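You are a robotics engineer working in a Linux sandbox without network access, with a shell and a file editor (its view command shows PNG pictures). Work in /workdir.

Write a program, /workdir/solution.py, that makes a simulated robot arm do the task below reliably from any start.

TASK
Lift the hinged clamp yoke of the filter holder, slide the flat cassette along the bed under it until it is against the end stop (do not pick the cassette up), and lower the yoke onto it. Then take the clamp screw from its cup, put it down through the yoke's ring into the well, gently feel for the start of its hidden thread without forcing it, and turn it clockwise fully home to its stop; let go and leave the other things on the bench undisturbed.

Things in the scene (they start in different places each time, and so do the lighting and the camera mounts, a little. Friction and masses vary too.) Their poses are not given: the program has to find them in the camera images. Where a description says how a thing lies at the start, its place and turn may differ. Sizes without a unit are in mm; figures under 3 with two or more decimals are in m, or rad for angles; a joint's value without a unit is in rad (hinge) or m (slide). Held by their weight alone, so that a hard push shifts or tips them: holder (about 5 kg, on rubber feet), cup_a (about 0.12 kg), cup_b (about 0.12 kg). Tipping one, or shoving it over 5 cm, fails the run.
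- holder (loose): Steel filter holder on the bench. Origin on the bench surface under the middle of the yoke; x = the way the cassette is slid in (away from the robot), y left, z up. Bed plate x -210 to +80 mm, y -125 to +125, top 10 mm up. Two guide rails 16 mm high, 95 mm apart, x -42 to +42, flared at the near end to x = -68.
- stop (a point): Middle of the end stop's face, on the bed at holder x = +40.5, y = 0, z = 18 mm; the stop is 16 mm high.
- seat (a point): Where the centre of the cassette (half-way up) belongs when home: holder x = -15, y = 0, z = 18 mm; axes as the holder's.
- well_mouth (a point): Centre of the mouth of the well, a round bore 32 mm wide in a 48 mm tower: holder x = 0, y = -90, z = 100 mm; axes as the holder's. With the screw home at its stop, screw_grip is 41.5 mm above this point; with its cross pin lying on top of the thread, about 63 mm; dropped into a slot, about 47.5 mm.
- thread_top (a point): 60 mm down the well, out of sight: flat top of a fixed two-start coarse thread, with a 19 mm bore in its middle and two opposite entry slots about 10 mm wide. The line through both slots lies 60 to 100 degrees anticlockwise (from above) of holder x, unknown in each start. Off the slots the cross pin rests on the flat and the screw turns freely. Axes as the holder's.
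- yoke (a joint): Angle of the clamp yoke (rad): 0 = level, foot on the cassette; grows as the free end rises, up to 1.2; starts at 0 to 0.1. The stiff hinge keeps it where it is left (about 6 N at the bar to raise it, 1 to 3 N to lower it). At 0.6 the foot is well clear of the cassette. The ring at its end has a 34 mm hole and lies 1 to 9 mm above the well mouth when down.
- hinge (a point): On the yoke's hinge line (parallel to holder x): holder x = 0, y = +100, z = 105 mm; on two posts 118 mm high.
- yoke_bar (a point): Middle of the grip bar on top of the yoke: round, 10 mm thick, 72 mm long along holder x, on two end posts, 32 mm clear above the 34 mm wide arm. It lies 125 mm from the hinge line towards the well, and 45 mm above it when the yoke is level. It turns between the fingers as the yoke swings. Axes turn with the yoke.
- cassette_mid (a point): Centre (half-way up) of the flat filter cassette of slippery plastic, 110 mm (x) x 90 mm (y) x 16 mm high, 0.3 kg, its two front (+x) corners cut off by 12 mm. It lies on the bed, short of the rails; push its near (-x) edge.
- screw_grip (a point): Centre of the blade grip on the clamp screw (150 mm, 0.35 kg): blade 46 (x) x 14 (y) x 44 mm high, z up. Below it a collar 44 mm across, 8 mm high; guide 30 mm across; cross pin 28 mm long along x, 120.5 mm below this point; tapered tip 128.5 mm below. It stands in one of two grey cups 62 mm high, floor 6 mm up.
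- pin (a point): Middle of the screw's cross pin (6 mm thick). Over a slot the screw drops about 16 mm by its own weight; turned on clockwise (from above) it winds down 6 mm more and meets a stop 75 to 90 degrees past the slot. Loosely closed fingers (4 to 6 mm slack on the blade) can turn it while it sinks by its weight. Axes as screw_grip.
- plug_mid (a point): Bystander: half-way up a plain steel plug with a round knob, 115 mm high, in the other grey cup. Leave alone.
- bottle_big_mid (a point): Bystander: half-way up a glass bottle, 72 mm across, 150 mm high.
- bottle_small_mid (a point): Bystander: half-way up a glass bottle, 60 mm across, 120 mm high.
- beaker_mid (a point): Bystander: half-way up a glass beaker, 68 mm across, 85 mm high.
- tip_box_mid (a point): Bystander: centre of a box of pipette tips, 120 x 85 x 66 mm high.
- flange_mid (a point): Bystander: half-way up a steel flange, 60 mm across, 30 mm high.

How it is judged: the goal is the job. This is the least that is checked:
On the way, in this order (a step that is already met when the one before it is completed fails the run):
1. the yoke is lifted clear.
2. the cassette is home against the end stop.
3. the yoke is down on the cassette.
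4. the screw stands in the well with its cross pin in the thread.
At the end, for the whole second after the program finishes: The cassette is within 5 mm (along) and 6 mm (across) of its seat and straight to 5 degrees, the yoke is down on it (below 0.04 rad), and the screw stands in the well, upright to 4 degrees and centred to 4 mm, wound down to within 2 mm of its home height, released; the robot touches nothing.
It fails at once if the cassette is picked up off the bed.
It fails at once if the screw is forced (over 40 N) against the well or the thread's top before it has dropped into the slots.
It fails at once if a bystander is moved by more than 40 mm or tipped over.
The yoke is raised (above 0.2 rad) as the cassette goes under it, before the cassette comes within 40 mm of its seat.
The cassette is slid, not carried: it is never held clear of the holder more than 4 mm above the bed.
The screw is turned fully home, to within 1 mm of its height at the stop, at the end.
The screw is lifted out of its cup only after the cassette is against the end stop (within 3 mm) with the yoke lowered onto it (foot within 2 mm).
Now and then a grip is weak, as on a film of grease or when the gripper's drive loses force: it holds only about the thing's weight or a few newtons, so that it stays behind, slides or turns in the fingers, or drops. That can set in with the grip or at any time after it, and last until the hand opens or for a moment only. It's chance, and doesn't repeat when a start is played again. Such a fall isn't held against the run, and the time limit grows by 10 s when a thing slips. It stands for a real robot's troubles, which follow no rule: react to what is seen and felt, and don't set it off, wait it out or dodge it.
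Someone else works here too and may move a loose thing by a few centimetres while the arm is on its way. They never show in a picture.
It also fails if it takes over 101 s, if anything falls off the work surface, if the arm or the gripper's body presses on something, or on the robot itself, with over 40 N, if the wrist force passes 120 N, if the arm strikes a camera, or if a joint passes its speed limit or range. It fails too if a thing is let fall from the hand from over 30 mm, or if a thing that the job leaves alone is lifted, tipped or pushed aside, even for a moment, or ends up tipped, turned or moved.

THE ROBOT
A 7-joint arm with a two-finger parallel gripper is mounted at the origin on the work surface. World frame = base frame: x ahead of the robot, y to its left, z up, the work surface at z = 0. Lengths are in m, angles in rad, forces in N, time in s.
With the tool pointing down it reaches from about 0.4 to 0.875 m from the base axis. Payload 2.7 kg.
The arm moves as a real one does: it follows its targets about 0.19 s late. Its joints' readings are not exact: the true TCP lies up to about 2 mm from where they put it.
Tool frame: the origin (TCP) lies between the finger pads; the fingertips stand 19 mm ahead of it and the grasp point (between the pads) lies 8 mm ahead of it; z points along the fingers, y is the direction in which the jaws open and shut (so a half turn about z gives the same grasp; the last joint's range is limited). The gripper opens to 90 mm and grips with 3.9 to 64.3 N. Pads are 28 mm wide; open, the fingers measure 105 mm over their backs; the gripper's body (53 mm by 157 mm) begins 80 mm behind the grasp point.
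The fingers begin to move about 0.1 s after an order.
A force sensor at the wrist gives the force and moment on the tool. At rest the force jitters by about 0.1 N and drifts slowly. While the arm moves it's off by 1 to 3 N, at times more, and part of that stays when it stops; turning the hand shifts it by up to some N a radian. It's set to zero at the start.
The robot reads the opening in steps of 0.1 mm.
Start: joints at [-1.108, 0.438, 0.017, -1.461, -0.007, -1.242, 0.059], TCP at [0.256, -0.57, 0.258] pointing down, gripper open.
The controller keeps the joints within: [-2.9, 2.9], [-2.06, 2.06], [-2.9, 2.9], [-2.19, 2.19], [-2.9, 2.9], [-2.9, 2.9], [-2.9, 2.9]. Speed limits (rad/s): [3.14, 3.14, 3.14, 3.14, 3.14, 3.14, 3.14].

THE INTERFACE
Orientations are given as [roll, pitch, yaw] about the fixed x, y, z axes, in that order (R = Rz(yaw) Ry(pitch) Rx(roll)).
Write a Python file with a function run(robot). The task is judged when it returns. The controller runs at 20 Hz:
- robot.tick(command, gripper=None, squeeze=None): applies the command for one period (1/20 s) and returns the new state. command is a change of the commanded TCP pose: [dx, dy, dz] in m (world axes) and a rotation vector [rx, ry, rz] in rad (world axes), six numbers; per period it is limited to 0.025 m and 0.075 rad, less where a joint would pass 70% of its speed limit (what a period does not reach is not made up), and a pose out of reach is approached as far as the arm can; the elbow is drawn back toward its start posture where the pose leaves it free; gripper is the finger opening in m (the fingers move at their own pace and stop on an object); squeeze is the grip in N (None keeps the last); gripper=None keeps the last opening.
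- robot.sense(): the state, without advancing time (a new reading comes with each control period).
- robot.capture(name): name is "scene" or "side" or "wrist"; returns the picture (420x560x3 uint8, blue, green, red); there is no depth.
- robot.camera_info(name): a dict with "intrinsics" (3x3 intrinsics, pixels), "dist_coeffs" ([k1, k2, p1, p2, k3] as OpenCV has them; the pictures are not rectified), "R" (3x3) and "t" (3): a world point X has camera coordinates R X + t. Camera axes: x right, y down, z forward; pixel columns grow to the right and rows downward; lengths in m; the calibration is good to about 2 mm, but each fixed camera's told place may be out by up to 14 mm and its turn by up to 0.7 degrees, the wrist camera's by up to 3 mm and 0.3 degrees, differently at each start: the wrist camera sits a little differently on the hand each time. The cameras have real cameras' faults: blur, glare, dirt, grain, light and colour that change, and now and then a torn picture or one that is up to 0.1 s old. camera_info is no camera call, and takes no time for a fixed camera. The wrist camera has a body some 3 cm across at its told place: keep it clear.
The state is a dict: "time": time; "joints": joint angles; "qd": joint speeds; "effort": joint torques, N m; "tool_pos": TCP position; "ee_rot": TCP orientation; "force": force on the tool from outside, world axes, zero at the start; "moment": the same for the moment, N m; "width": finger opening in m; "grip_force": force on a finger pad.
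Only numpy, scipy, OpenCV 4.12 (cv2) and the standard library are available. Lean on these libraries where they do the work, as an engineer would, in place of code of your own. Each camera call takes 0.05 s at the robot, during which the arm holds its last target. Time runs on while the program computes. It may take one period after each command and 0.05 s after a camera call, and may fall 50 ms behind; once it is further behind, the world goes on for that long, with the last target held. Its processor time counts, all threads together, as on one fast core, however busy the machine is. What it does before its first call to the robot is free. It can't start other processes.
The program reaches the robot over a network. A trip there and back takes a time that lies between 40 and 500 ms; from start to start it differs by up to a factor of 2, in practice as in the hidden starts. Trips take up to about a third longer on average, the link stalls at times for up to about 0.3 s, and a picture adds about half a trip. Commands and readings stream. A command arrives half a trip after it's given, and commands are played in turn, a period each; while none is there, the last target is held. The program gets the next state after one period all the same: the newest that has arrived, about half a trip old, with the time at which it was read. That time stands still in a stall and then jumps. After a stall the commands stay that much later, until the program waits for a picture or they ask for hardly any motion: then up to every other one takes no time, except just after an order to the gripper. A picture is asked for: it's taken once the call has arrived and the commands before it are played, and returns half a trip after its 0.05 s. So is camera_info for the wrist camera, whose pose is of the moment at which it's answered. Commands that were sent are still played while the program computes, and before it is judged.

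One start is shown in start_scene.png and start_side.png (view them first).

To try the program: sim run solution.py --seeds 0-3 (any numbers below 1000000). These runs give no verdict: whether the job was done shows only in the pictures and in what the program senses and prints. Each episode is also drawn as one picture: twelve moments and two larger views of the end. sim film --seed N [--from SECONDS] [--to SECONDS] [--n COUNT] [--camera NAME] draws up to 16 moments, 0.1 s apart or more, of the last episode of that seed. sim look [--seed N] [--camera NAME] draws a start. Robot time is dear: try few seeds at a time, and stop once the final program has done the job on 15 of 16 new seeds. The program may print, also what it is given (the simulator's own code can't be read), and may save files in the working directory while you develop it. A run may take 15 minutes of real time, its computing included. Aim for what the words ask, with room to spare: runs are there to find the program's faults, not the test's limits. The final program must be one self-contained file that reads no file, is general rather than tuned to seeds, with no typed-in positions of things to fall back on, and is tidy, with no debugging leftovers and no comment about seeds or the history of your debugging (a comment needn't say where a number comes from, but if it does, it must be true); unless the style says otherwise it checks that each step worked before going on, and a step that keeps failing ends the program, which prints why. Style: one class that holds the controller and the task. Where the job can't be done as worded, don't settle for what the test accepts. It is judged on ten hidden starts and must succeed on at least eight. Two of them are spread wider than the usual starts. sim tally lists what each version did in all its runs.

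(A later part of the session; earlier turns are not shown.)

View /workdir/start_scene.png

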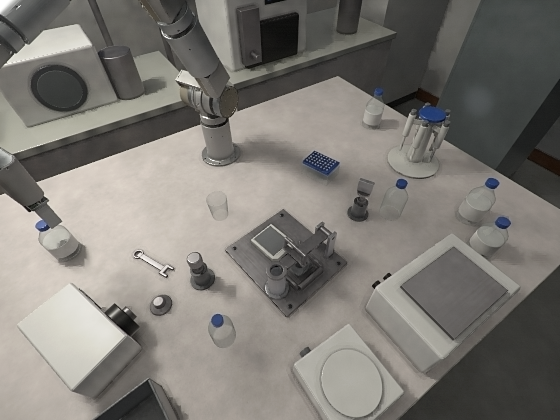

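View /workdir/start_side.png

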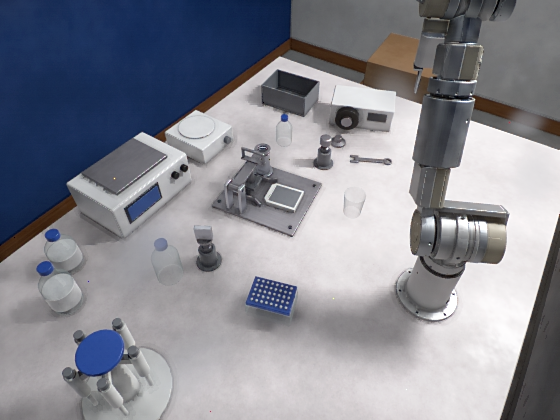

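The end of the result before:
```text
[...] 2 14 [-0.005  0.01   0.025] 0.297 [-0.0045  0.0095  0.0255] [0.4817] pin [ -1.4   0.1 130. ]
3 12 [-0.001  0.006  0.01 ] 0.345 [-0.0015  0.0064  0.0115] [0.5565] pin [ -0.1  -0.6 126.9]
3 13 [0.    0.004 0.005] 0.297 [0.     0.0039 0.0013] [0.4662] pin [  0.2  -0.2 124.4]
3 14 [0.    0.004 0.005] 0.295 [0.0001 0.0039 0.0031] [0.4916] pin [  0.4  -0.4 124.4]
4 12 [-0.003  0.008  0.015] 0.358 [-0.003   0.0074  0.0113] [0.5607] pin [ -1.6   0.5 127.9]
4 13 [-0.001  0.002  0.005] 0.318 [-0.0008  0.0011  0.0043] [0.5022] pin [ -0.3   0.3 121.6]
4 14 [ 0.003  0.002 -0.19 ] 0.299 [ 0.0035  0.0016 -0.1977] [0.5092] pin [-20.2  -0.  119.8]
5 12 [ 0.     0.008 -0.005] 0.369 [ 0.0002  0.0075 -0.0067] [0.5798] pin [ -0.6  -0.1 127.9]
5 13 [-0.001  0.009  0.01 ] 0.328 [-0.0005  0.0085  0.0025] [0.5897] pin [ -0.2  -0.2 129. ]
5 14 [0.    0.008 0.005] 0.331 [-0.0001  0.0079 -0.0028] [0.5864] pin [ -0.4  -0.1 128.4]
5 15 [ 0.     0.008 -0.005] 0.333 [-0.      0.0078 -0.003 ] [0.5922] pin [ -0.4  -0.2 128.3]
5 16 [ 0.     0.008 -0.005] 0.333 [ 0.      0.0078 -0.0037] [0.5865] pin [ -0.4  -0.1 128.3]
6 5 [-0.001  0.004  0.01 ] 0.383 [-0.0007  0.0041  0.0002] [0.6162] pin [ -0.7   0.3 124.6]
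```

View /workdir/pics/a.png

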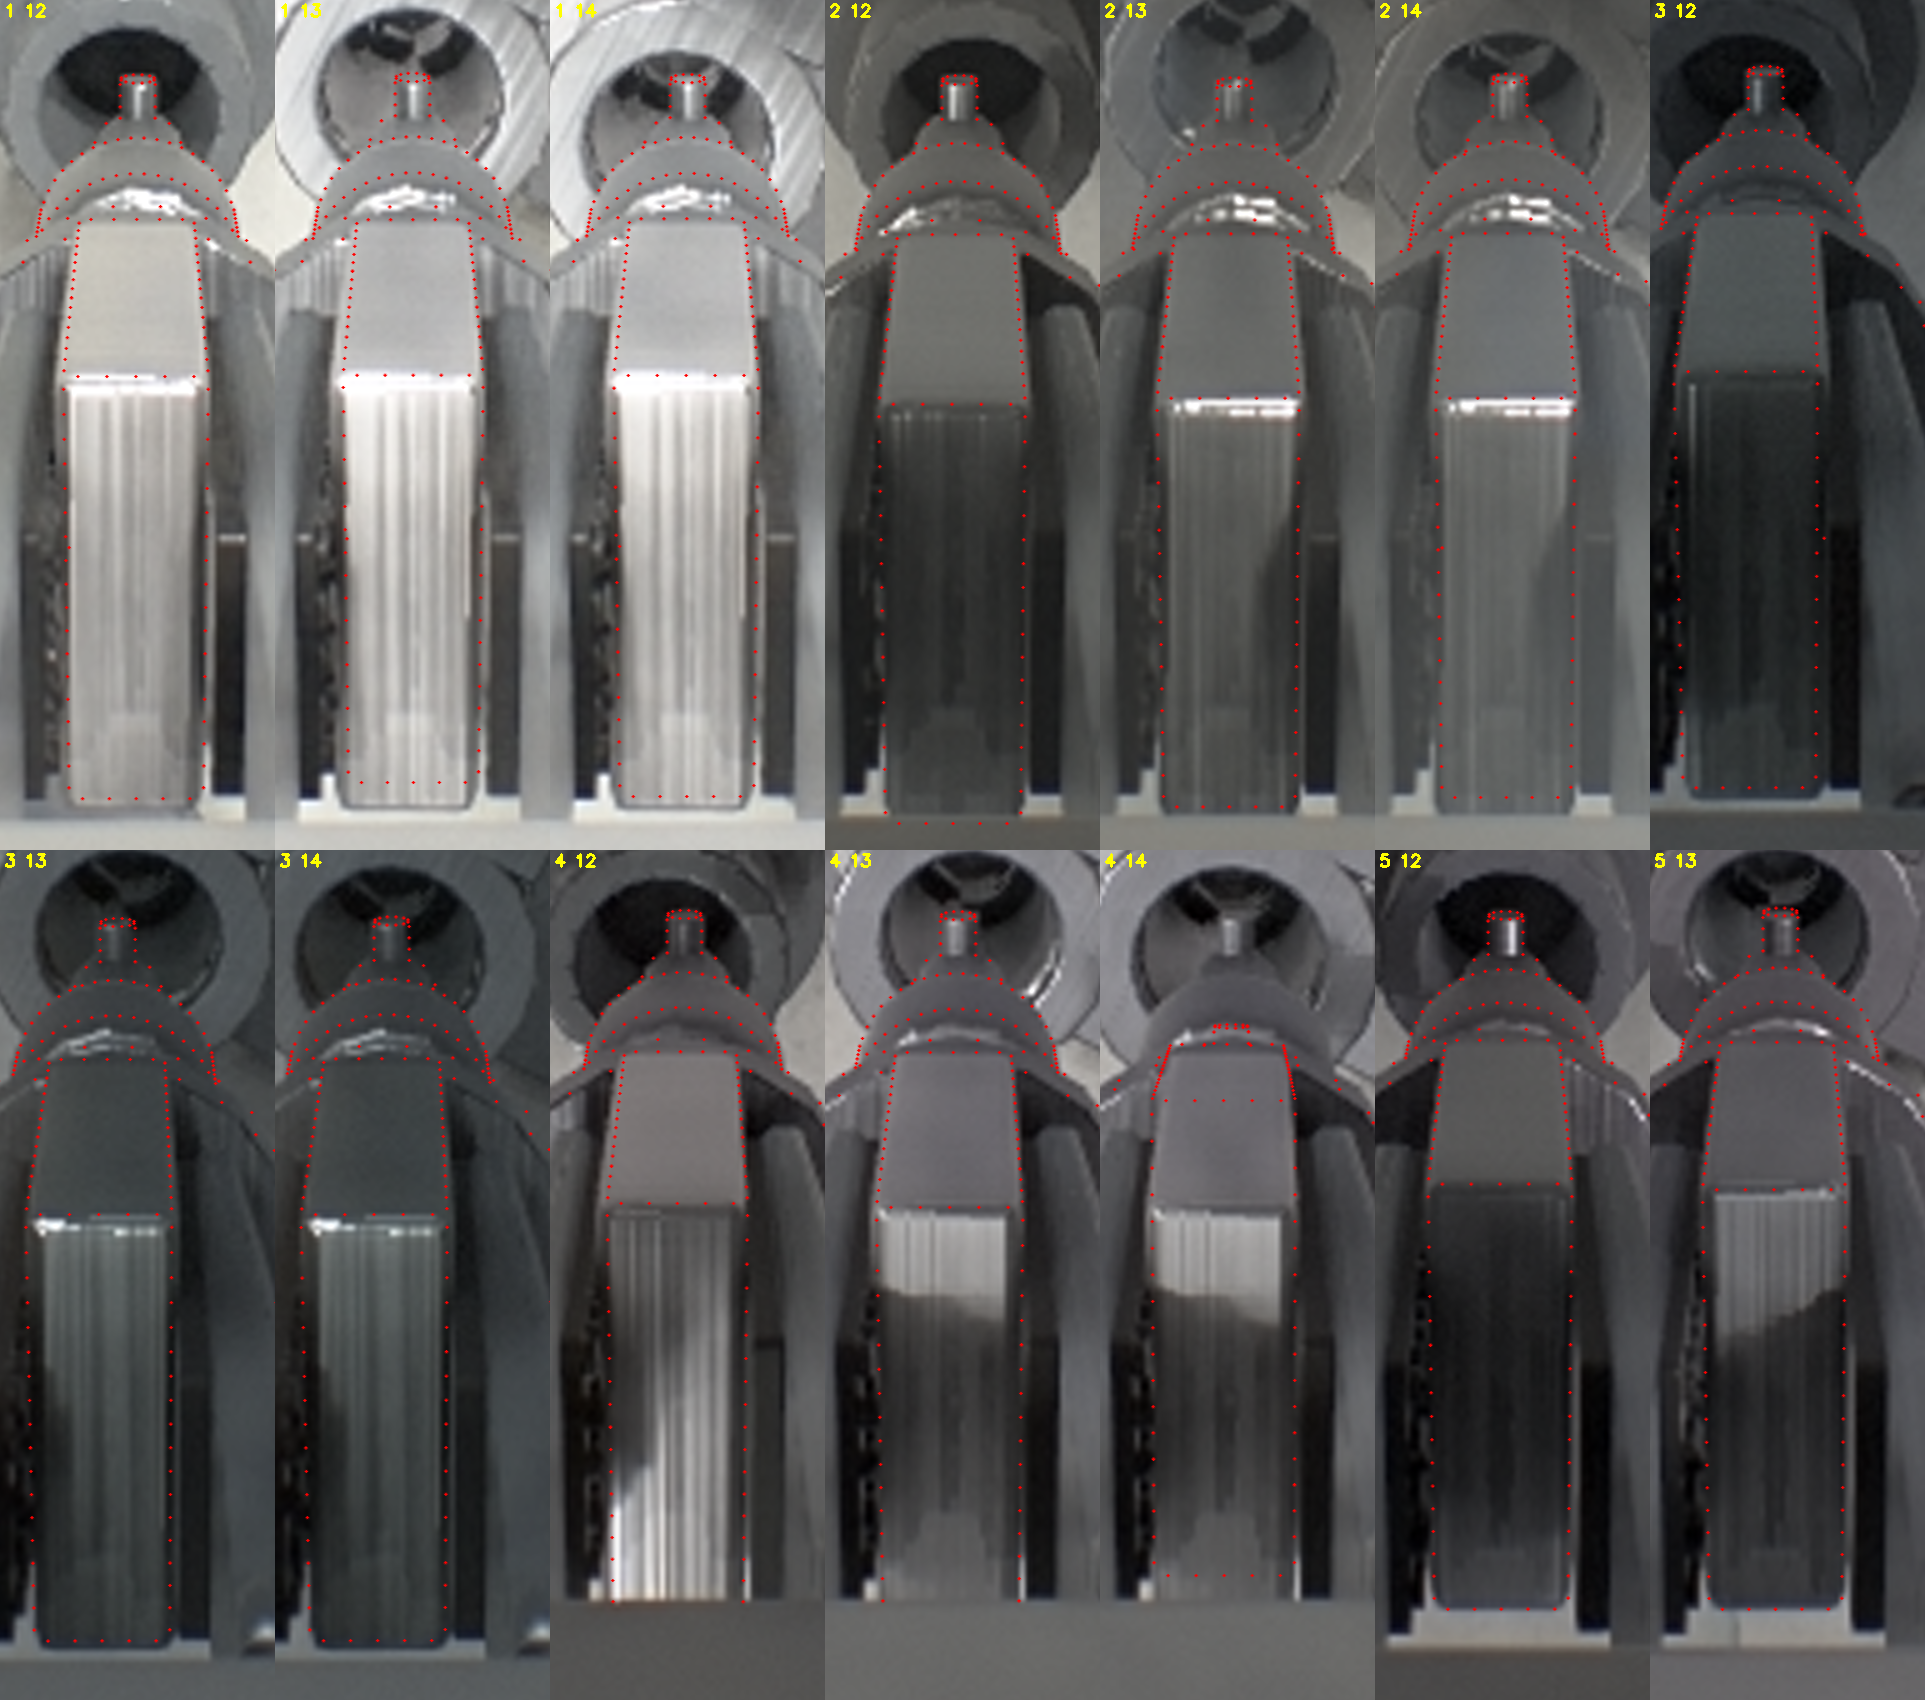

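```bash
cd /workdir && export OPENBLAS_NUM_THREADS=1; sed -i 's/box(-22.6, 22.6, -6.6, 6.6, -22, 21.7, step=2.5)/box(-23, 23, -6.8, 6.8, -22, 21.1, step=2.5)/' solution.py; sed -i 's/^        v=mk(r);.*/        v=mk(r)/' dev/t1.py; python3 dev/t1.py 1 2 3 4 5 6; python3 - <<'E'
import sys; sys.path.insert(0,'dev')
from rv import *
L=[(5,14,(180,420,20,260)),(2,9,(150,430,40,260)),(4,4,(100,460,60,330)),(3,3,(130,430,40,300))]
sheet([draw(mk(load(n)['views'][i]),[p for p in fitted(load(n)['views'][i]) if p[0] is not SCREW],3.5 if k<2 else 3,c,f'{n} {i}') for k,(n,i,c) in enumerate(L)],2)
E
```

View /workdir/pics/a.png

```text
1 12 [-0.001  0.002  0.015] 0.39 [-0.0005  0.0012  0.0083] [0.6086] pin [  0.5   0.3 121.7]
1 13 [0.    0.002 0.005] 0.295 [0.0002 0.0014 0.0026] [0.5193] pin [  0.5   0.  121.9]
1 14 [-0.001  0.002  0.015] 0.309 [0.     0.0016 0.0023] [0.5781] pin [  0.3   0.1 122.1]
2 12 [-0.003  0.004  0.03 ] 0.399 [-0.0031  0.0041  0.0244] [0.588] pin [ -0.2   0.1 124.5]
2 13 [-0.003  0.005  0.02 ] 0.312 [-0.0029  0.0045  0.0233] [0.5101] pin [ -0.1   0.1 125. ]
2 14 [-0.003  0.005  0.02 ] 0.314 [-0.0029  0.0045  0.0227] [0.5391] pin [ -0.1   0.1 124.9]
3 12 [-0.001  0.004  0.02 ] 0.377 [-0.0009  0.0039  0.0127] [0.6037] pin [  0.6  -0.5 124.4]
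3 13 [-0.001  0.004  0.02 ] 0.301 [-0.0002  0.0031  0.0081] [0.5129] pin [  0.8  -0.1 123.6]
3 14 [-0.001  0.004  0.02 ] 0.303 [-0.0003  0.0033  0.0109] [0.5307] pin [  1.   -0.3 123.8]
4 12 [-0.005  0.012  0.025] 0.381 [-0.0049  0.012   0.0196] [0.5672] pin [ -2.5   0.5 132.4]
4 13 [-0.001  0.     0.01 ] 0.332 [-0.0007 -0.0007  0.0115] [0.5483] pin [  0.6   0.2 119.8]
4 14 [-0.001  0.001  0.015] 0.31 [-0.001  -0.      0.0182] [0.541] pin [  1.2   0.2 120.5]
5 12 [0.    0.007 0.005] 0.371 [-0.0003  0.0081 -0.0012] [0.5969] pin [ -0.4  -0.1 128.6]
5 13 [0.    0.007 0.005] 0.334 [ 0.0001  0.0077 -0.0035] [0.6106] pin [ -0.3  -0.1 128.2]
5 14 [-0.001  0.009  0.01 ] 0.333 [-0.0002  0.0082 -0.0021] [0.6037] pin [ -0.5  -0.1 128.7]
5 15 [0.    0.007 0.005] 0.333 [ 0.      0.0078 -0.0033] [0.6157] pin [ -0.4  -0.2 128.3]
5 16 [0.    0.007 0.005] 0.336 [ 0.0001  0.0077 -0.0042] [0.6043] pin [ -0.4  -0.1 128.2]
6 5 [-0.001  0.002  0.015] 0.388 [-0.0005  0.0013  0.0095] [0.6125] pin [  0.7   0.2 121.8]
```

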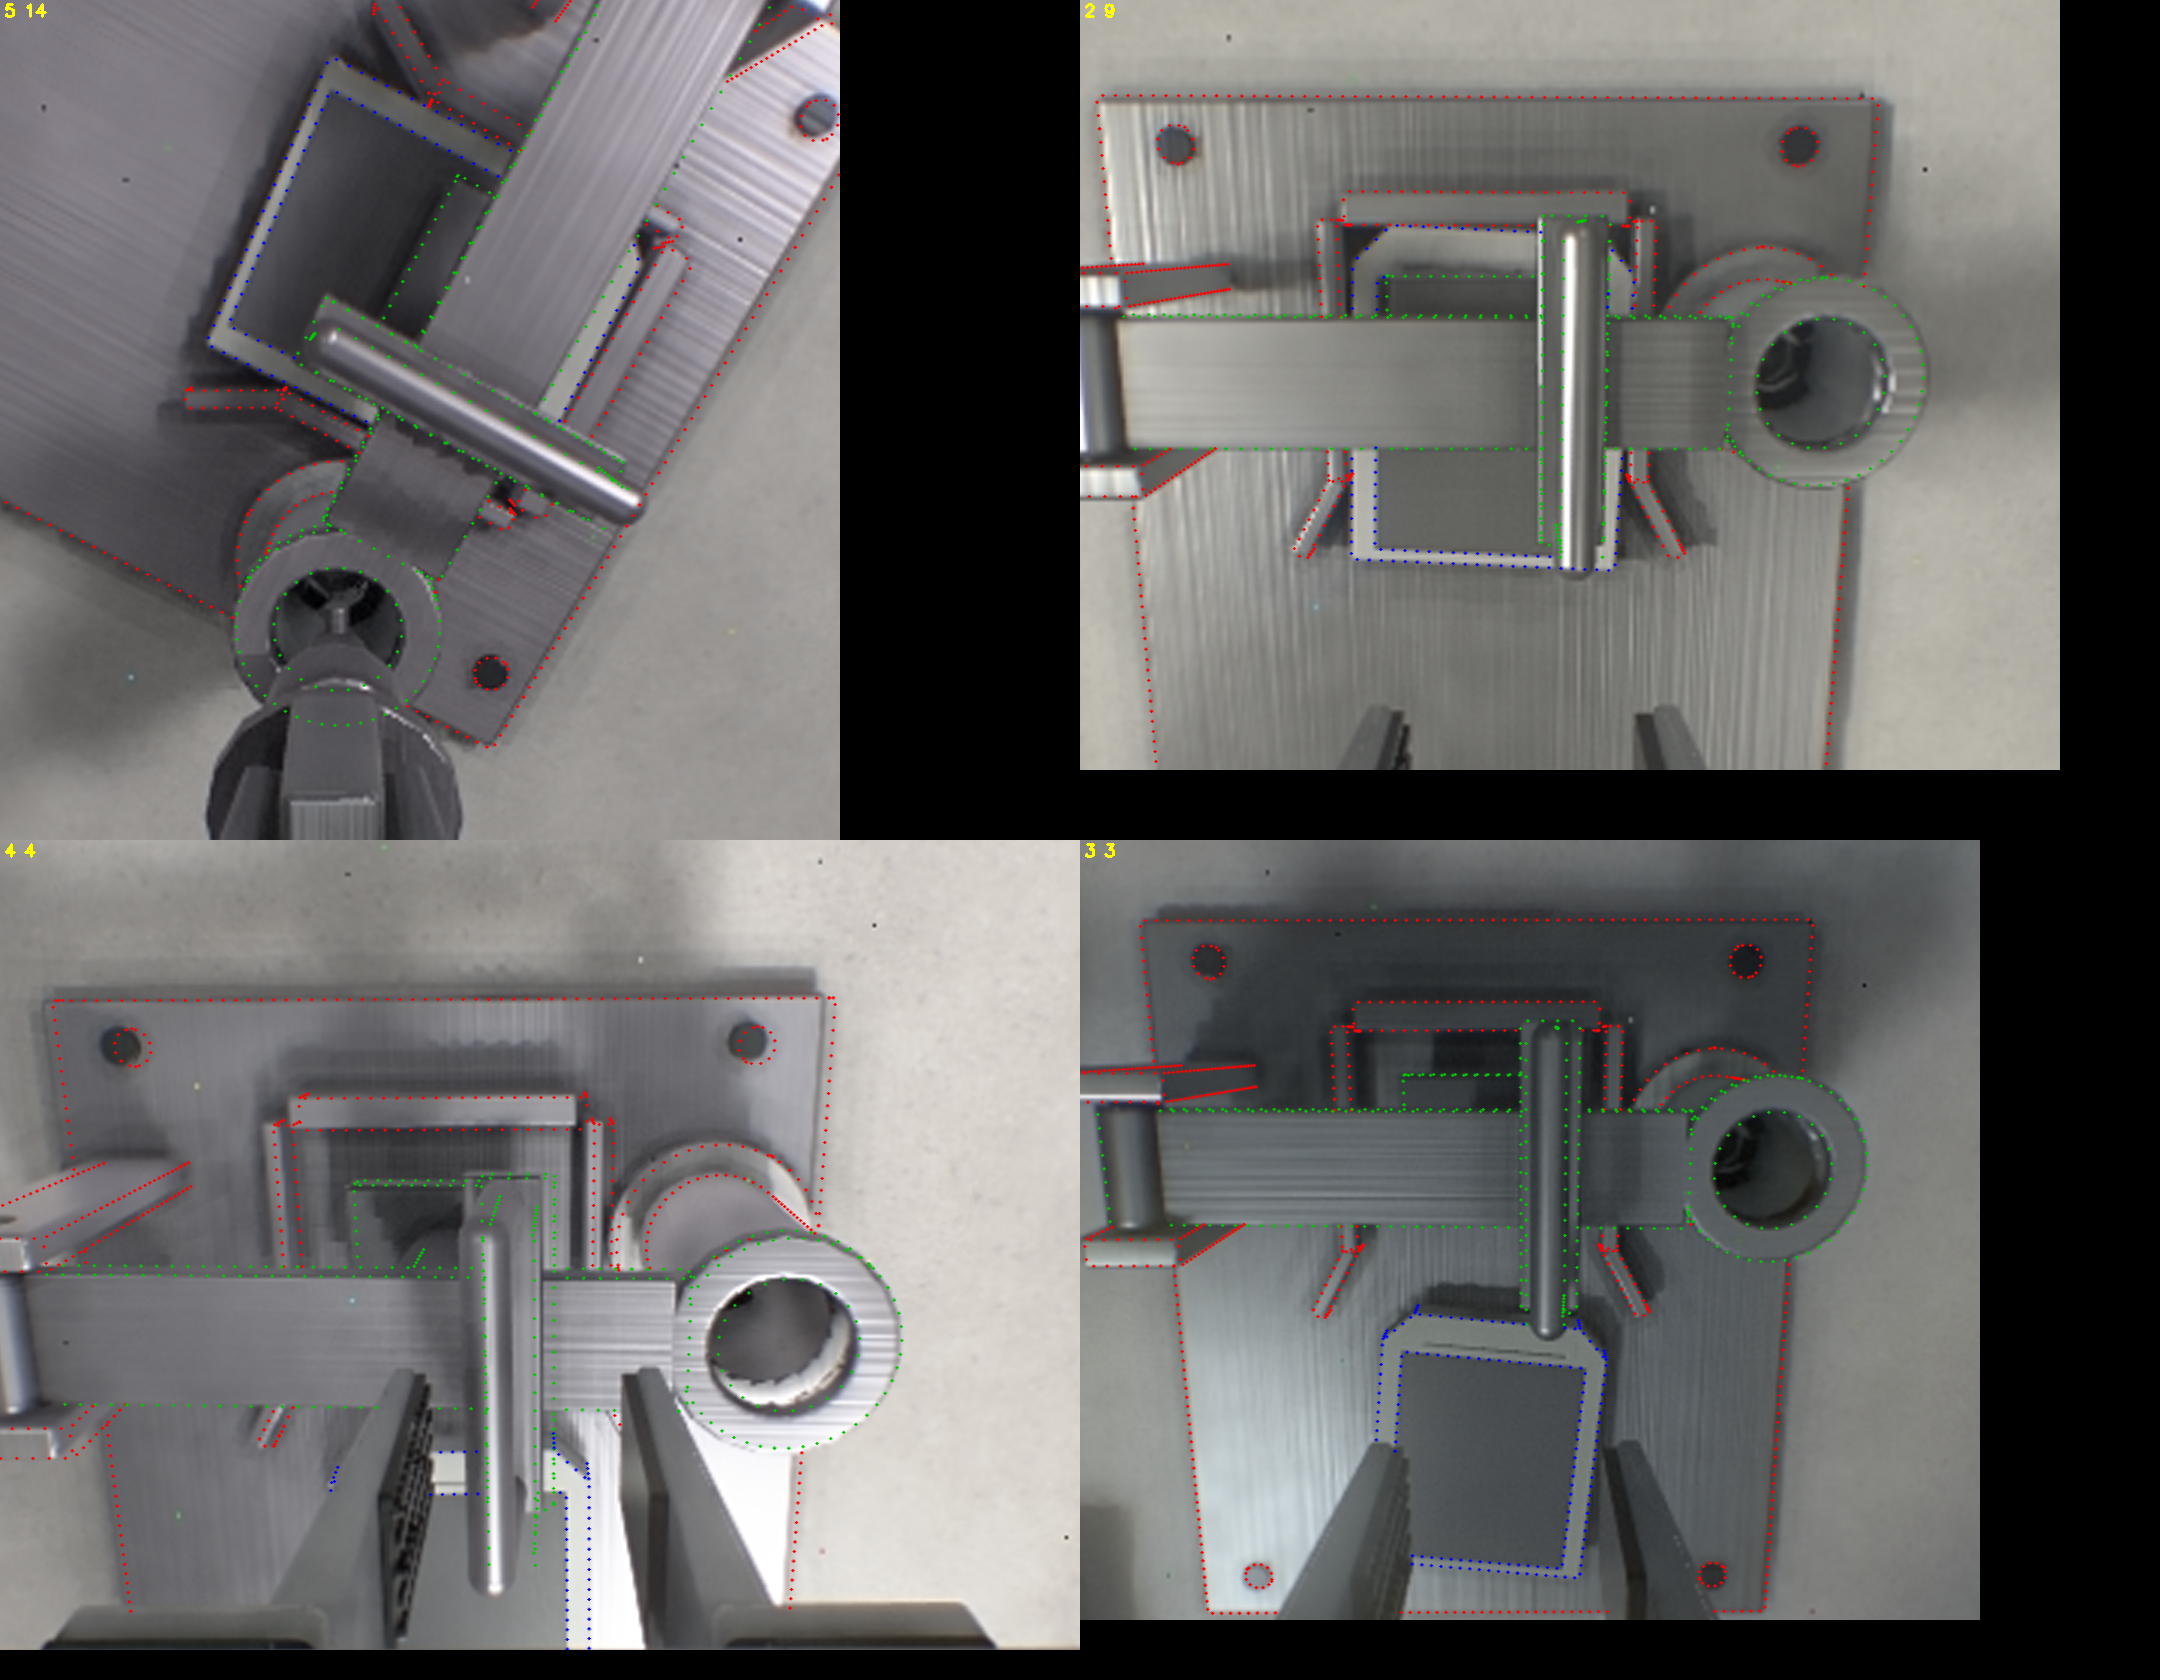

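```bash
cd /workdir && export OPENBLAS_NUM_THREADS=1; python3 - <<'E'
import sys; sys.path.insert(0,'dev')
from ed import *
between("    def measured(","    def tick(",'''    def measured(self):
        """The hand's pose by the latest reading, with the yaw counted on from the commanded one."""
        R = Rotation.from_euler("xyz", self.state["ee_rot"]).as_matrix()
        return tool_vector(self.state["tool_pos"], R, self.q[5])

''')
rep('''def apply(T, points):''','''def tool_vector(position, R, yaw_near):
    """The inverse of tool_pose(), with the yaw within half a turn of yaw_near."""
    yaw, roll, pitch = Rotation.from_matrix(R * (1, -1, -1)).as_euler("zxy")
    return np.r_[position, roll, pitch, yaw_near + wrap(yaw - yaw_near)]


def apply(T, points):''')
rep('''        self.q = self.measured(yaw_near=0.0)    # commanded pose, as tool_pose() takes it
''','''        self.q = np.zeros(6)                    # commanded pose, as tool_pose() takes it
        self.q = self.measured()
''')
rep('''        self.state = self.robot.sense()
        self.q = self.measured()
        self.survey()''','''        self.survey()''')
between("        if np.abs((self.measured() - self.q) * LEVER).max() > 0.006:","        return view",'''        drift = self.measured() - self.q    # large if part of a command was out of the arm's reach
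        if np.abs(drift * LEVER).max() > 0.006:
            self.say(f"rebased {np.round(drift, 4)}")
        self.q = self.q + drift * (1.0 if np.abs(drift * LEVER).max() > 0.006 else 0.2)
''')
rep("self.cups = sorted(self.cups + find_cups(view, centres[keep], 0.06, 4), key=lambda f: -f.merit)",
'''found = [f for f in find_cups(view, centres[keep], 0.06, 4) if not self.on_bed(f.x[:3])]
        self.cups = sorted(self.cups + found, key=lambda f: -f.merit)''')
between("        spots = np.c_[centres","        found = [f",'''        uv = project(view, apply(view.from_world, np.c_[centres, np.zeros(len(centres))]))
        keep = (radius > 0.3) & (radius < 0.92) & np.all((uv > 0) & (uv < (560, 330)), 1)
''')
rep('''    # ---- seeing
''','''    def on_bed(self, point):
        x, y, _ = apply(np.linalg.inv(holder_frame(self.holder)), point)
        return -0.21 < x < 0.08 and abs(y) < 0.125

    # ---- seeing
''')
between("    def fit_holder(","    # ---- yoke",'''    def see_holder(self, yoke=None, cassette=None, view=None):
        """Look at the holder and update it; yoke and cassette list where to search for those."""
        for attempt in range(TRIES):
            view = view or self.look(settle=attempt == 0)
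            x, support = fit_holder(view, self.holder, yoke, cassette)
            self.say(f"holder {np.round(x, 4)} {np.round(support, 2)}")
            if min(support[:2]) > 0.25 and (cassette is None or support[2] > 0.4):
                self.holder = x
                return
            view = None
        raise RuntimeError("lost sight of the holder")

''')
rep('''def screw_scene(x):''','''def bed_scene(x):
    return [(BED, pose(x[0], x[1], yaw=x[2]))]


def fit_holder(view, last, yoke=None, cassette=None):
    """The holder's parameters and supports in a picture; it may have been moved since it was at last."""
    x, place = last.copy(), [0, 1, 3]
    moved = best(view, bed_scene, x[place] + grid([0], [0], span(0.24, 0.03)),
                 grid(*[span(0.064, 0.004)] * 2, [0]), slack=3, most=120)
    parts = varying(lambda p: holder_scene(p)[:2 if yoke is None else 1], x, place)
    x[place] = best(view, parts, [x[place], moved], grid(*[span(0.007, 0.001)] * 2, span(0.032, 0.008)), slack=1, most=300)
    if yoke is not None:
        x[4:5] = best(view, varying(holder_scene, x, [4]), grid(yoke), grid(span(0.05, 0.005)), slack=1, most=400)
    if cassette is not None:
        around = SimpleNamespace(**{**vars(view), "hand": view.hand + [(m, view.from_world @ T) for m, T in holder_scene(x)[:2]]})
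        x[5:] = best(around, lambda c: [(CASSETTE, holder_frame(x) @ pose(c[0], c[1], yaw=c[2]))], cassette,
                     grid(span(0.03, 0.002), span(0.03, 0.002), span(0.025, 0.025)), most=80)
    x[2] *= 0.5
    return refine(view, holder_scene, x, (0.003, 0.003, 0.0007, 0.02, 0.001 if yoke is None else 0.02, 0.003, 0.003, 0.03),
                  (3, 2, 1.5, 1.5))


def screw_scene(x):''')
rep('''
            def scene(x):
                return [(BED, pose(x[0], x[1], yaw=x[2]))]

            x = best(view, scene, grid([middle''','''            x = best(view, bed_scene, grid([middle''')
rep("refine(view, scene, x, (0.02, 0.02, 0.1)","refine(view, bed_scene, x, (0.02, 0.02, 0.1)")
between("    def view_pose(","    def grasp_bar",'''    def over_holder(self, z):
        """A pose from which the whole holder shows, the yoke's ring somewhat from the side."""
        return self.on_holder((-0.05, 0.04, z))

''')
between("    def grasp_bar","    def swing_yoke",'''    def grasp_bar(self):
        """From above the yoke, close the fingers on its bar; returns whether they hold it."""
        self.opening = BAR_OPENING
        for _ in range(TRIES):
            if not self.move(self.at_bar(self.holder[4], 0.055), self.at_bar(self.holder[4], 0.035), speed=0.2):
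                return False
            self.see_holder(yoke=[self.holder[4]])
            if np.abs((self.at_bar(self.holder[4], 0.035) - self.q) * LEVER).max() < 0.008:
                break
        angle = self.holder[4]
        if not self.move(self.at_bar(angle, 0.035), self.at_bar(angle), speed=0.08, guard=8.0, ramp=0.3):
            return False
        self.hold(0.15)
        width = self.set_fingers(0.0, 18.0)
        self.say(f"bar {width:.4f} {np.round(self.wrench(), 2)}")
        return 0.007 < width < 0.014

''')
between("            if self.state[\"width\"] < 0.006 or","    # ---- cassette",'''            landed = goal < 0 and angle < 0.02 and resistance > 6.5
            if landed or self.state["width"] < 0.006 or np.linalg.norm(force) > 28:
                self.tick(np.r_[self.measured()[:3] + (0, 0, 0.001), self.q[3:]])
                break
        self.say(f"swung to {angle:.3f} give {give:.4f} force {np.round(force, 1)} width {self.state['width']:.4f}")
        return landed

    def set_yoke(self, goal, done):
        """Swing the yoke towards goal and look, until done(angle seen, whether it was felt to land)."""
        for _ in range(TRIES):
            zero = self.wrench(4)
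            landed = self.grasp_bar() and self.swing_yoke(goal, zero)
            self.set_fingers(BAR_OPENING)
            z = np.clip(self.q[2] + 0.095, 0.26, TRAVEL_Z + 0.01)
            self.travel(self.above(z - 0.02), self.over_holder(z), speed=0.3)
            self.see_holder(yoke=np.arange(0.04, 1.2, 0.1))
            if done(self.holder[4], landed):
                return
            self.say(f"the yoke is at {self.holder[4]:.2f} rad; trying again")
        raise RuntimeError("the yoke will not go where it should")

    def lift_yoke(self):
        self.opening = BAR_OPENING
        self.travel(self.over_holder(0.27), speed=0.4)
        self.see_holder(yoke=[0.04, 0.14], cassette=ON_THE_BED)
        self.set_yoke(YOKE_OPEN, lambda angle, landed: angle > 0.8)

    def lower_yoke(self):
        self.set_yoke(-0.045, lambda angle, landed: landed and angle < 0.03)
        self.holder[4] = 0.0

''')
between("        self.see_holder(cassette=True)\n        for _","    # ---- screw",'''        for _ in range(TRIES):
            self.see_holder(cassette=ON_THE_BED)
            home = self.push_cassette(yaw)
            self.move(self.q - np.r_[0.02 * holder_frame(self.holder)[:3, 0], 0, 0, 0], self.above(0.1) - np.r_[0.025 * holder_frame(self.holder)[:3, 0], 0, 0, 0],
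                      self.on_holder((-0.12, 0, 0.23), yaw), self.on_holder((-0.10, 0, 0.315), 0.9 * yaw),
                      *[self.on_holder((-0.08, 0.02, TRAVEL_Z), 0.5 * yaw), self.at_bar(self.holder[4], 0.08)] * home, guard=25.0)
            if home:
                return
            self.say("the cassette is not home; trying again")
        raise RuntimeError("the cassette will not go home")

    def push_cassette(self, yaw):
        """Get behind the cassette, push it to the stop and square it; returns whether it is seen home."""
        x, y, turn = self.holder[5:]
        y += 0.5 * CASSETTE_HALF * np.sin(turn)    # off its centre, so as to straighten it
        edge = x - CASSETTE_HALF * (np.cos(turn) + 1.5 * np.sin(turn) * np.tan(turn))
        start = self.pushing(edge - 0.012, y, yaw)
        self.travel(start + (0, 0, 0.16, 0, 0, 0), start + (0, 0, 0.035, 0, 0, 0))
        if not self.move(start, speed=0.08, guard=8.0, ramp=0.3):
            return False
        self.hold(0.2)
        zero, home = self.wrench(3), SEAT_X - CASSETTE_HALF
        way = [(edge - 0.012, y), (min(edge + 0.04, home - 0.004), y), (min(edge + 0.08, home - 0.002), 0.0)]
        for nudges_left in range(2, -1, -1):
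            self.push_along(way, yaw, zero)
            self.see_holder(cassette=[(SEAT_X - 0.02, 0, 0)] if self.last_push > home - 0.03 else ON_THE_BED)
            x, y, turn = self.holder[5:]
            if x < SEAT_X - 0.005:
                return False
            if x > SEAT_X - 0.002 and abs(turn) < (0.03 if nudges_left else 0.075):
                return True
            side = way[-1][1]
            way = [(home - 0.003, side), (home + 0.001, side), (home + 0.004, side + 0.085 * turn)]
        return False

    def push_along(self, way, yaw, zero):
        """Push through the points (x, y on the holder) and on until something resists, then ease off."""
        heading, home = holder_frame(self.holder)[:3, 0], SEAT_X - CASSETTE_HALF
        xs, ys = np.transpose(way)
        along, speed = xs[0], 0.0
        while along < home + 0.009:
            speed = min(speed + 0.01, np.clip(2.5 * (home - 0.002 - along), 0.010, 0.07))
            along += speed * PERIOD
            self.tick(self.pushing(along, np.interp(along, xs, ys), yaw))
            force = (self.wrench() - zero)[:3]
            if -force @ heading > (4.5 if along > xs[-1] else 12.0) or np.linalg.norm(force) > 20:
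                break
        self.say(f"pushed to {along - home:.4f} force {np.round(force, 1)}")
        self.last_push = along
        self.tick(self.pushing(min(along - 0.007, home - 0.003) if along > home else along - 0.02, np.interp(along, xs, ys), yaw))

''')
rep('''# ---------------------------------------------------------------- edge models''','''ON_THE_BED = grid([-0.15, -0.09, -0.03], [0], span(0.375, 0.075))    # where to search for the cassette


# ---------------------------------------------------------------- edge models''')
between("    def see_held_screw(","def run(robot)",'''    def holding(self):
        return abs(self.state["width"] - BLADE) < 0.004

    def see_held_screw(self, view):
        """Update the screw's pose in the hand; it is taken to have slipped only on clear evidence."""
        def scene(x):
            return [(SCREW, view.tool @ pose(*x) @ self.screw_in_hand)]

        def fit(anchors, steps):
            tried, scores = scan(view, scene, anchors, steps, slack=1)
            x, (support,) = refine(view, scene, tried[np.argmax(scores)], (0.002, 0.0007, 0.0007, 0.004, 0.01, 0.005), (2, 1.5, 1.5))
            return x, support, scores.max()

        x, support, score = fit([np.zeros(6)], grid(span(0.004, 0.0005), [0], span(0.001, 0.001), [0], span(0.03, 0.005), [0]))
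        slid = fit(grid([0], [0], [0.008, 0.024], [0], span(0.16, 0.08), [0]),
                   grid(span(0.008, 0.001), [0], span(0.008, 0.001), [0], span(0.04, 0.01), [0]))
        self.say(f"held {np.round(x, 4)} {support:.2f} {score:.3f} | {np.round(slid[0], 4)} {slid[1]:.2f} {slid[2]:.3f} grip {self.state['grip_force']:.1f}")
        if slid[2] > 1.2 * score and slid[1] > support:
            x, support, _ = slid
            self.say(f"the screw has slipped {x[2] / MM:.0f} mm and {np.degrees(x[4]):.0f} degrees in the fingers")
        self.screw_in_hand = pose(*x) @ self.screw_in_hand
        view.hand.append((SCREW, view.from_world @ view.tool @ self.screw_in_hand))

    def pick_screw(self):
        """Lift the screw just out of its cup; if it stays behind or slips, take hold of it anew."""
        for _ in range(TRIES):
            self.opening = 0.05
            x = self.find_screw()
            self.travel(self.over_screw(x, 0.06), speed=0.25)
            self.cups.insert(0, SimpleNamespace(x=x, merit=1.0))
            x = self.see_screw(x, 0.06)
            if x is None or not self.move(self.over_screw(x, 0.055), self.over_screw(x, 0), speed=0.09, guard=6.0, ramp=0.3):
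                continue
            self.hold(0.25)
            empty, grasp = self.wrench(3), self.q
            self.set_fingers(0.0, SCREW_SQUEEZE)
            self.screw_in_hand = pose(z=0.003, roll=np.pi)
            if self.holding() and self.move(self.above(grasp[2] + 0.045), speed=0.12):
                view = self.look()
                weight = (empty - self.wrench(4))[2]
                self.say(f"weight {weight:.1f} width {self.state['width']:.4f}")
                if self.holding():
                    self.see_held_screw(view)
                    slip = self.screw_in_hand[2, 3] - 0.003
                    if weight > 1.5 and slip < 0.008 and self.state["grip_force"] > SCREW_SQUEEZE / 2:
                        return
                    self.move(grasp + (0, 0, max(slip, 0) + 0.002, 0, 0, 0), speed=0.05, guard=5.0, ramp=0.3)
                    self.hold(0.3)
            self.say("no firm hold of the screw; trying again")
            self.set_fingers(0.05)
        raise RuntimeError("cannot get hold of the screw")

    def screw_at(self, grip_height, yaw):
        """The hand that holds the screw upright on the well's axis, its grip this high over the mouth."""
        T = holder_frame(self.holder) @ pose(*WELL) @ pose(z=grip_height, yaw=yaw) @ np.linalg.inv(self.screw_in_hand)
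        return tool_vector(T[:3, 3], T[:3, :3], self.holder[3] + yaw)

    def insert_screw(self, yaw):
        """Carry the screw to the well and lower it to the thread; returns False if it left the hand."""
        hover = RING_TOP - WELL[2] + SCREW_TIP + 0.016
        clear = self.screw_at(0.205, yaw)
        self.travel(self.above(clear[2]), clear, self.screw_at(hover + 0.008, yaw), speed=0.32, ramp=0.55)
        for sideways in (0.0, 0.0015, -0.0015, 0.003, -0.003):
            shift = np.r_[sideways * np.cos(self.holder[3] + yaw), sideways * np.sin(self.holder[3] + yaw), 0, 0, 0, 0]
            for _ in range(TRIES):
                view = self.look()
                if not self.holding():
                    return False
                self.see_held_screw(view)
                self.see_holder(view=view)
                aim = self.screw_at(hover, yaw) + shift
                close = np.abs((aim - self.q) * LEVER)[[0, 1, 3, 4]].max() < 0.0015
                self.travel(aim, speed=0.06, ramp=0.25)
                if close:
                    break
            height, give = self.lower_screw(hover, yaw, shift)
            if not self.holding():
                return False
            if height < GRIP_ON_THREAD + 0.008:
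                return True
            self.say("the screw caught on its way down; trying again")
            self.move(self.screw_at(hover, yaw) + give, speed=0.08, guard=np.inf, ramp=0.1)
        raise RuntimeError("the screw will not go down the well")

    def lower_screw(self, height, yaw, give):
        """Go down the well's axis, yielding sideways, until the pin is just over the thread or it touches."""
        zero, give = self.wrench(5), give.copy()
        while height > GRIP_ON_THREAD + 0.003 and self.holding():
            height -= np.clip(2 * (height - GRIP_ON_THREAD), 0.012, 0.027) * PERIOD
            force = (self.wrench() - zero)[:3]
            give[:2] += 0.00005 * (force[:2] - np.clip(force[:2], -1.5, 1.5))
            self.tick(self.screw_at(height, yaw) + give)
            if force[2] > 5 or np.linalg.norm(force) > 15:
                self.tick(np.r_[self.q[:2], self.measured()[2], self.q[3:]])
                break
        self.say(f"down to {height:.4f} give {np.round(give[:2], 4)} force {np.round(force, 1)}")
        return height, give

    def see_screw_in_well(self):
        """From above the well: the screw's grip height over the mouth and its angle, or None if it is not there."""
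        self.travel(self.above(max(self.q[2], 0.225)), self.on_holder(WELL + np.array((0, 0, 0.135)), self.q[5] - self.holder[3]), speed=0.2)
        view = self.look()
        self.see_holder(view=view)
        thread = holder_frame(self.holder) @ pose(*WELL) @ pose(z=-0.07)
        view.hand += [(model, view.from_world @ T) for model, T in holder_scene(self.holder)[:2]]

        def scene(x):
            return [(SCREW, thread @ pose(roll=x[0], pitch=x[1]) @ pose(z=0.07 + x[2], yaw=x[3]))]

        x = best(view, scene, grid([0], [0], [0.045, 0.06], span(np.pi / 2, np.pi / 18)),
                 grid(*[span(0.016, 0.008)] * 2, span(0.008, 0.001), span(0.07, 0.035)), slack=1, most=120)
        x, (support,) = refine(view, scene, x, (0.005, 0.005, 0.005, 0.1), (2.5, 2, 1.5))
        self.say(f"in well {np.round(x, 4)} {np.degrees(x[3]):.0f} {support:.2f}")
        return x[2:] if support > 0.4 else None

    def turn_screw(self):
        """With slack fingers round the blade, turn clockwise until a stop is felt; returns whether one was."""
        self.set_fingers(BLADE + 0.005, 14.0)
        self.move(self.on_holder(WELL + np.array((0, 0, GRIP_ON_THREAD + 0.002)), self.q[5] - self.holder[3]),
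                  speed=0.02, guard=5.0, ramp=0.2)
        zero, q = self.wrench(3), self.q.copy()
        while q[5] > self.holder[3] - np.radians(60):
            q[5] -= (0.55 if q[5] > self.holder[3] + np.radians(20) else 0.35) * PERIOD
            self.tick(q)
            if (self.wrench() - zero)[5] > 0.2:
                self.say(f"stop at {np.degrees(self.measured()[5] - self.holder[3]):.0f}")
                self.hold(0.1)
                self.move(np.r_[q[:5], self.measured()[5] + 0.08], turn_rate=1.2, ramp=0.1)
                return True
        return False

    def wind_screw(self, held):
        """Find the slots and wind the screw home; held says that the fingers are still on its blade."""
        for _ in range(TRIES):
            stopped = held and self.turn_screw()
            self.set_fingers(0.045)
            seen = self.see_screw_in_well()
            if seen is None:
                raise RuntimeError("the screw is not in the well")
            height, angle = seen
            if stopped and height < GRIP_IN_SLOT + 0.004 and HOME_ANGLES[0] < angle < HOME_ANGLES[1]:
                return
            self.say("the screw is not home; taking hold of it again")
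            yaw = angle if angle > 0.7 or height < GRIP_IN_SLOT + 0.004 else angle + np.pi
            yaw = min(yaw, 2.6) if yaw < 2.9 else angle
            blade = self.on_holder(WELL + np.array((0, 0, GRIP_ON_THREAD + 0.008)), yaw)
            self.travel(blade + (0, 0, 0.06, 0, 0, 0))
            held = self.move(blade, speed=0.07, guard=6.0, ramp=0.3)
        raise RuntimeError("the screw will not wind home")

    def run(self):
        self.calibrate_camera()
        self.survey()
        self.lift_yoke()
        self.slide_cassette()
        self.lower_yoke()
        self.pick_screw()
        held = self.insert_screw(np.radians(118))
        self.wind_screw(held)
        self.say("done")


''')
rep("BAR_OPENING = 0.036\n","BAR_OPENING = 0.036\nSCREW_SQUEEZE = 50.0\n")
rep("BLADE = 0.014\n","BLADE = 0.014\nHOME_ANGLES = np.radians((-40, 33))    # of the blade at the stop, with a margin\n")
rep("YOKE_OPEN = 1.0\n","YOKE_OPEN = 1.05\n")
save()
E
cat > dev/t2.py <<'E'
from rv import *
import time
for n in map(int,sys.argv[1:]):
    R=load(n); print('rec',n)
    for i,r in enumerate(R['views']):
        if not any(p[0][0]=='BASE' for p,_,_ in r['fits']): continue
        v=mk(r); t=time.process_time()
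        x,s=fit_holder(v,r['holder'],np.arange(0.04,1.2,.1),ON_THE_BED if i in(3,6,7) else None); print(i,x,s.round(2),round(time.process_time()-t,2))
E
python3 dev/t2.py 2 3 4 5
```

```text
rec 2
3 [ 0.6631 -0.0349  0.0004 -0.1527  0.0647 -0.1415 -0.0077  0.0346] [0.62 0.57 0.82] 0.27
4 [ 0.6631 -0.0348  0.0007 -0.1508  0.0691 -0.1413 -0.0076  0.0342] [0.6  0.56 0.74] 0.17
5 [ 0.6627 -0.0362  0.001  -0.1522  0.8846 -0.1409 -0.0078  0.0342] [0.67 0.58 0.84] 0.17
6 [ 0.6621 -0.0342  0.0012 -0.149   0.8871 -0.1402 -0.0073  0.0333] [0.6  0.37 0.88] 0.26
7 [ 0.6623 -0.034   0.0013 -0.1485  0.8841 -0.0155 -0.0009 -0.0466] [0.6  0.39 0.84] 0.25
8 [ 0.6628 -0.0354  0.0018 -0.1487  0.8896 -0.0161 -0.0009 -0.0429] [0.62 0.53 0.8 ] 0.17
9 [ 0.6632 -0.0352  0.0013 -0.1517 -0.0015 -0.016  -0.001  -0.041 ] [0.64 0.53 0.83] 0.17
13 [ 0.6633 -0.0343  0.0012 -0.1531 -0.0129 -0.0162 -0.0004 -0.0404] [0.61 0.51 0.85] 0.16
14 [ 0.6633 -0.0341  0.001  -0.1531 -0.0188 -0.0162 -0.0004 -0.0399] [0.62 0.51 0.86] 0.16
15 [ 0.6633 -0.0348  0.0011 -0.1493 -0.0146 -0.0161 -0.0002 -0.0434] [0.62 0.38 0.81] 0.16
16 [ 0.6632 -0.0345  0.0012 -0.1497 -0.0042 -0.0158 -0.0007 -0.0445] [0.55 0.48 0.71] 0.14
17 [ 0.6631 -0.0349  0.0011 -0.1492  0.0038 -0.0158 -0.0006 -0.0422] [0.58 0.48 0.69] 0.17
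rec 3
3 [ 0.5536  0.126   0.0004  0.1643  0.04   -0.1248 -0.001  -0.0981] [0.57 0.63 0.76] 0.24
4 [ 0.5536  0.1268  0.0006  0.1652  0.037  -0.125  -0.0009 -0.098 ] [0.53 0.6  0.76] 0.16
5 [ 0.5542  0.1255  0.001   0.163   0.9205 -0.1249 -0.0011 -0.0944] [0.58 0.57 0.79] 0.16
6 [ 0.5539  0.1264  0.0011  0.1575  0.9209 -0.1246 -0.002  -0.0888] [0.63 0.43 0.87] 0.23
7 [ 0.5537  0.1264  0.0015  0.1599  0.9212 -0.0157 -0.0004 -0.0425] [0.62 0.49 0.74] 0.23
8 [ 0.5541  0.1265  0.0019  0.1621  0.9168 -0.0161 -0.0005 -0.0467] [0.57 0.51 0.8 ] 0.15
9 [ 0.5542  0.1259  0.0015  0.164   0.0087 -0.016  -0.0003 -0.0493] [0.58 0.63 0.78] 0.16
13 [ 0.5534  0.1266  0.0014  0.1615 -0.0117 -0.016  -0.0003 -0.0479] [0.56 0.56 0.85] 0.14
14 [ 0.5528  0.1269  0.001   0.1578  0.0081 -0.016  -0.0006 -0.0444] [0.55 0.58 0.84] 0.14
15 [ 0.5547  0.1269  0.0009  0.1657  0.0097 -0.0166  0.0002 -0.049 ] [0.54 0.48 0.66] 0.14
16 [ 0.5531  0.1275  0.0007  0.158  -0.009  -0.0154 -0.0008 -0.0417] [0.55 0.45 0.65] 0.14
17 [ 0.5535  0.1273  0.0007  0.1601 -0.0036 -0.0158 -0.0007 -0.0445] [0.62 0.45 0.71] 0.15
rec 4
3 [ 0.6227  0.0597  0.0003 -0.1523  0.0736 -0.1254 -0.0057  0.0153] [0.6  0.59 0.77] 0.24
4 [ 0.623   0.0599  0.0006 -0.1513  0.06   -0.1258 -0.0017  0.0204] [0.62 0.6  0.19] 0.15
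5 [ 0.6234  0.058   0.0006 -0.1532  0.9234 -0.1257 -0.0057  0.0147] [0.59 0.6  0.74] 0.16
6 [ 0.6235  0.0595  0.0009 -0.1457  0.9285 -0.1253 -0.0049  0.007 ] [0.59 0.34 0.88] 0.25
7 [ 0.6234  0.0583  0.0007 -0.145   0.931  -0.0141 -0.0018 -0.0074] [0.62 0.42 0.74] 0.25
8 [ 0.6232  0.0585  0.0013 -0.1495  0.919  -0.0147 -0.0023 -0.0037] [0.61 0.55 0.76] 0.18
9 [ 0.6232  0.0587  0.0009 -0.1506  0.007  -0.0146 -0.0022 -0.0032] [0.6  0.63 0.79] 0.15
13 [ 0.6243  0.0591  0.0003 -0.1539  0.0094 -0.0146 -0.0023 -0.0012] [0.6  0.56 0.84] 0.16
14 [ 0.6228  0.0593 -0.0003 -0.1528  0.0119 -0.0148 -0.0023 -0.0008] [0.61 0.56 0.85] 0.15
15 [ 0.6234  0.06    0.0004 -0.1505 -0.0007 -0.0147 -0.0023 -0.0028] [0.57 0.48 0.78] 0.14
16 [ 0.6234  0.0601  0.0003 -0.1491 -0.0138 -0.0144 -0.0025 -0.0032] [0.59 0.46 0.71] 0.15
17 [ 0.6231  0.06    0.0001 -0.1499 -0.014  -0.0146 -0.0025 -0.0035] [0.62 0.43 0.8 ] 0.17
rec 5
3 [ 0.5794 -0.036   0.0006  0.0293  0.0144 -0.134  -0.0053 -0.0775] [0.61 0.62 0.83] 0.26
4 [ 0.5793 -0.0363  0.0009  0.0311  0.0055 -0.1338 -0.0056 -0.0799] [0.64 0.6  0.79] 0.17
5 [ 0.5796 -0.0365  0.0015  0.0287  0.9082 -0.1338 -0.0058 -0.0776] [0.64 0.53 0.84] 0.17
6 [ 0.5792 -0.0368  0.0008  0.0308  0.9352 -0.1337 -0.0055 -0.0781] [0.62 0.54 0.88] 0.24
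7 [ 0.5796 -0.0365  0.0007  0.0294  0.913  -0.0161  0.0004  0.038 ] [0.65 0.44 0.77] 0.25
8 [ 0.5794 -0.0367  0.0015  0.0285  0.9099 -0.0162  0.0007  0.0395] [0.63 0.48 0.81] 0.18
9 [ 0.5797 -0.0364  0.0013  0.0299  0.0039 -0.0159  0.0009  0.0381] [0.62 0.64 0.85] 0.18
13 [ 0.579  -0.0356  0.0006  0.0277  0.001  -0.0164  0.0005  0.0408] [0.59 0.58 0.83] 0.15
14 [ 0.5791 -0.0356  0.0002  0.0271  0.0053 -0.0165  0.0006  0.0425] [0.6  0.6  0.85] 0.15
15 [ 0.5793 -0.0357  0.0001  0.0275  0.0038 -0.0165  0.0007  0.0429] [0.6  0.59 0.86] 0.15
16 [ 0.5788 -0.0355 -0.0002  0.0287  0.0042 -0.0164  0.0006  0.0413] [0.6  0.59 0.86] 0.16
17 [ 0.5794 -0.0355  0.001   0.0305 -0.0009 -0.0158  0.0009  0.0384] [0.62 0.52 0.81] 0.15
18 [ 0.5793 -0.0353  0.0005  0.0277 -0.0076 -0.0154  0.0007  0.0378] [0.64 0.49 0.74] 0.16
19 [ 0.5794 -0.0357  0.0007  0.0278 -0.0052 -0.0156  0.0008  0.0374] [0.66 0.49 0.79] 0.16
```

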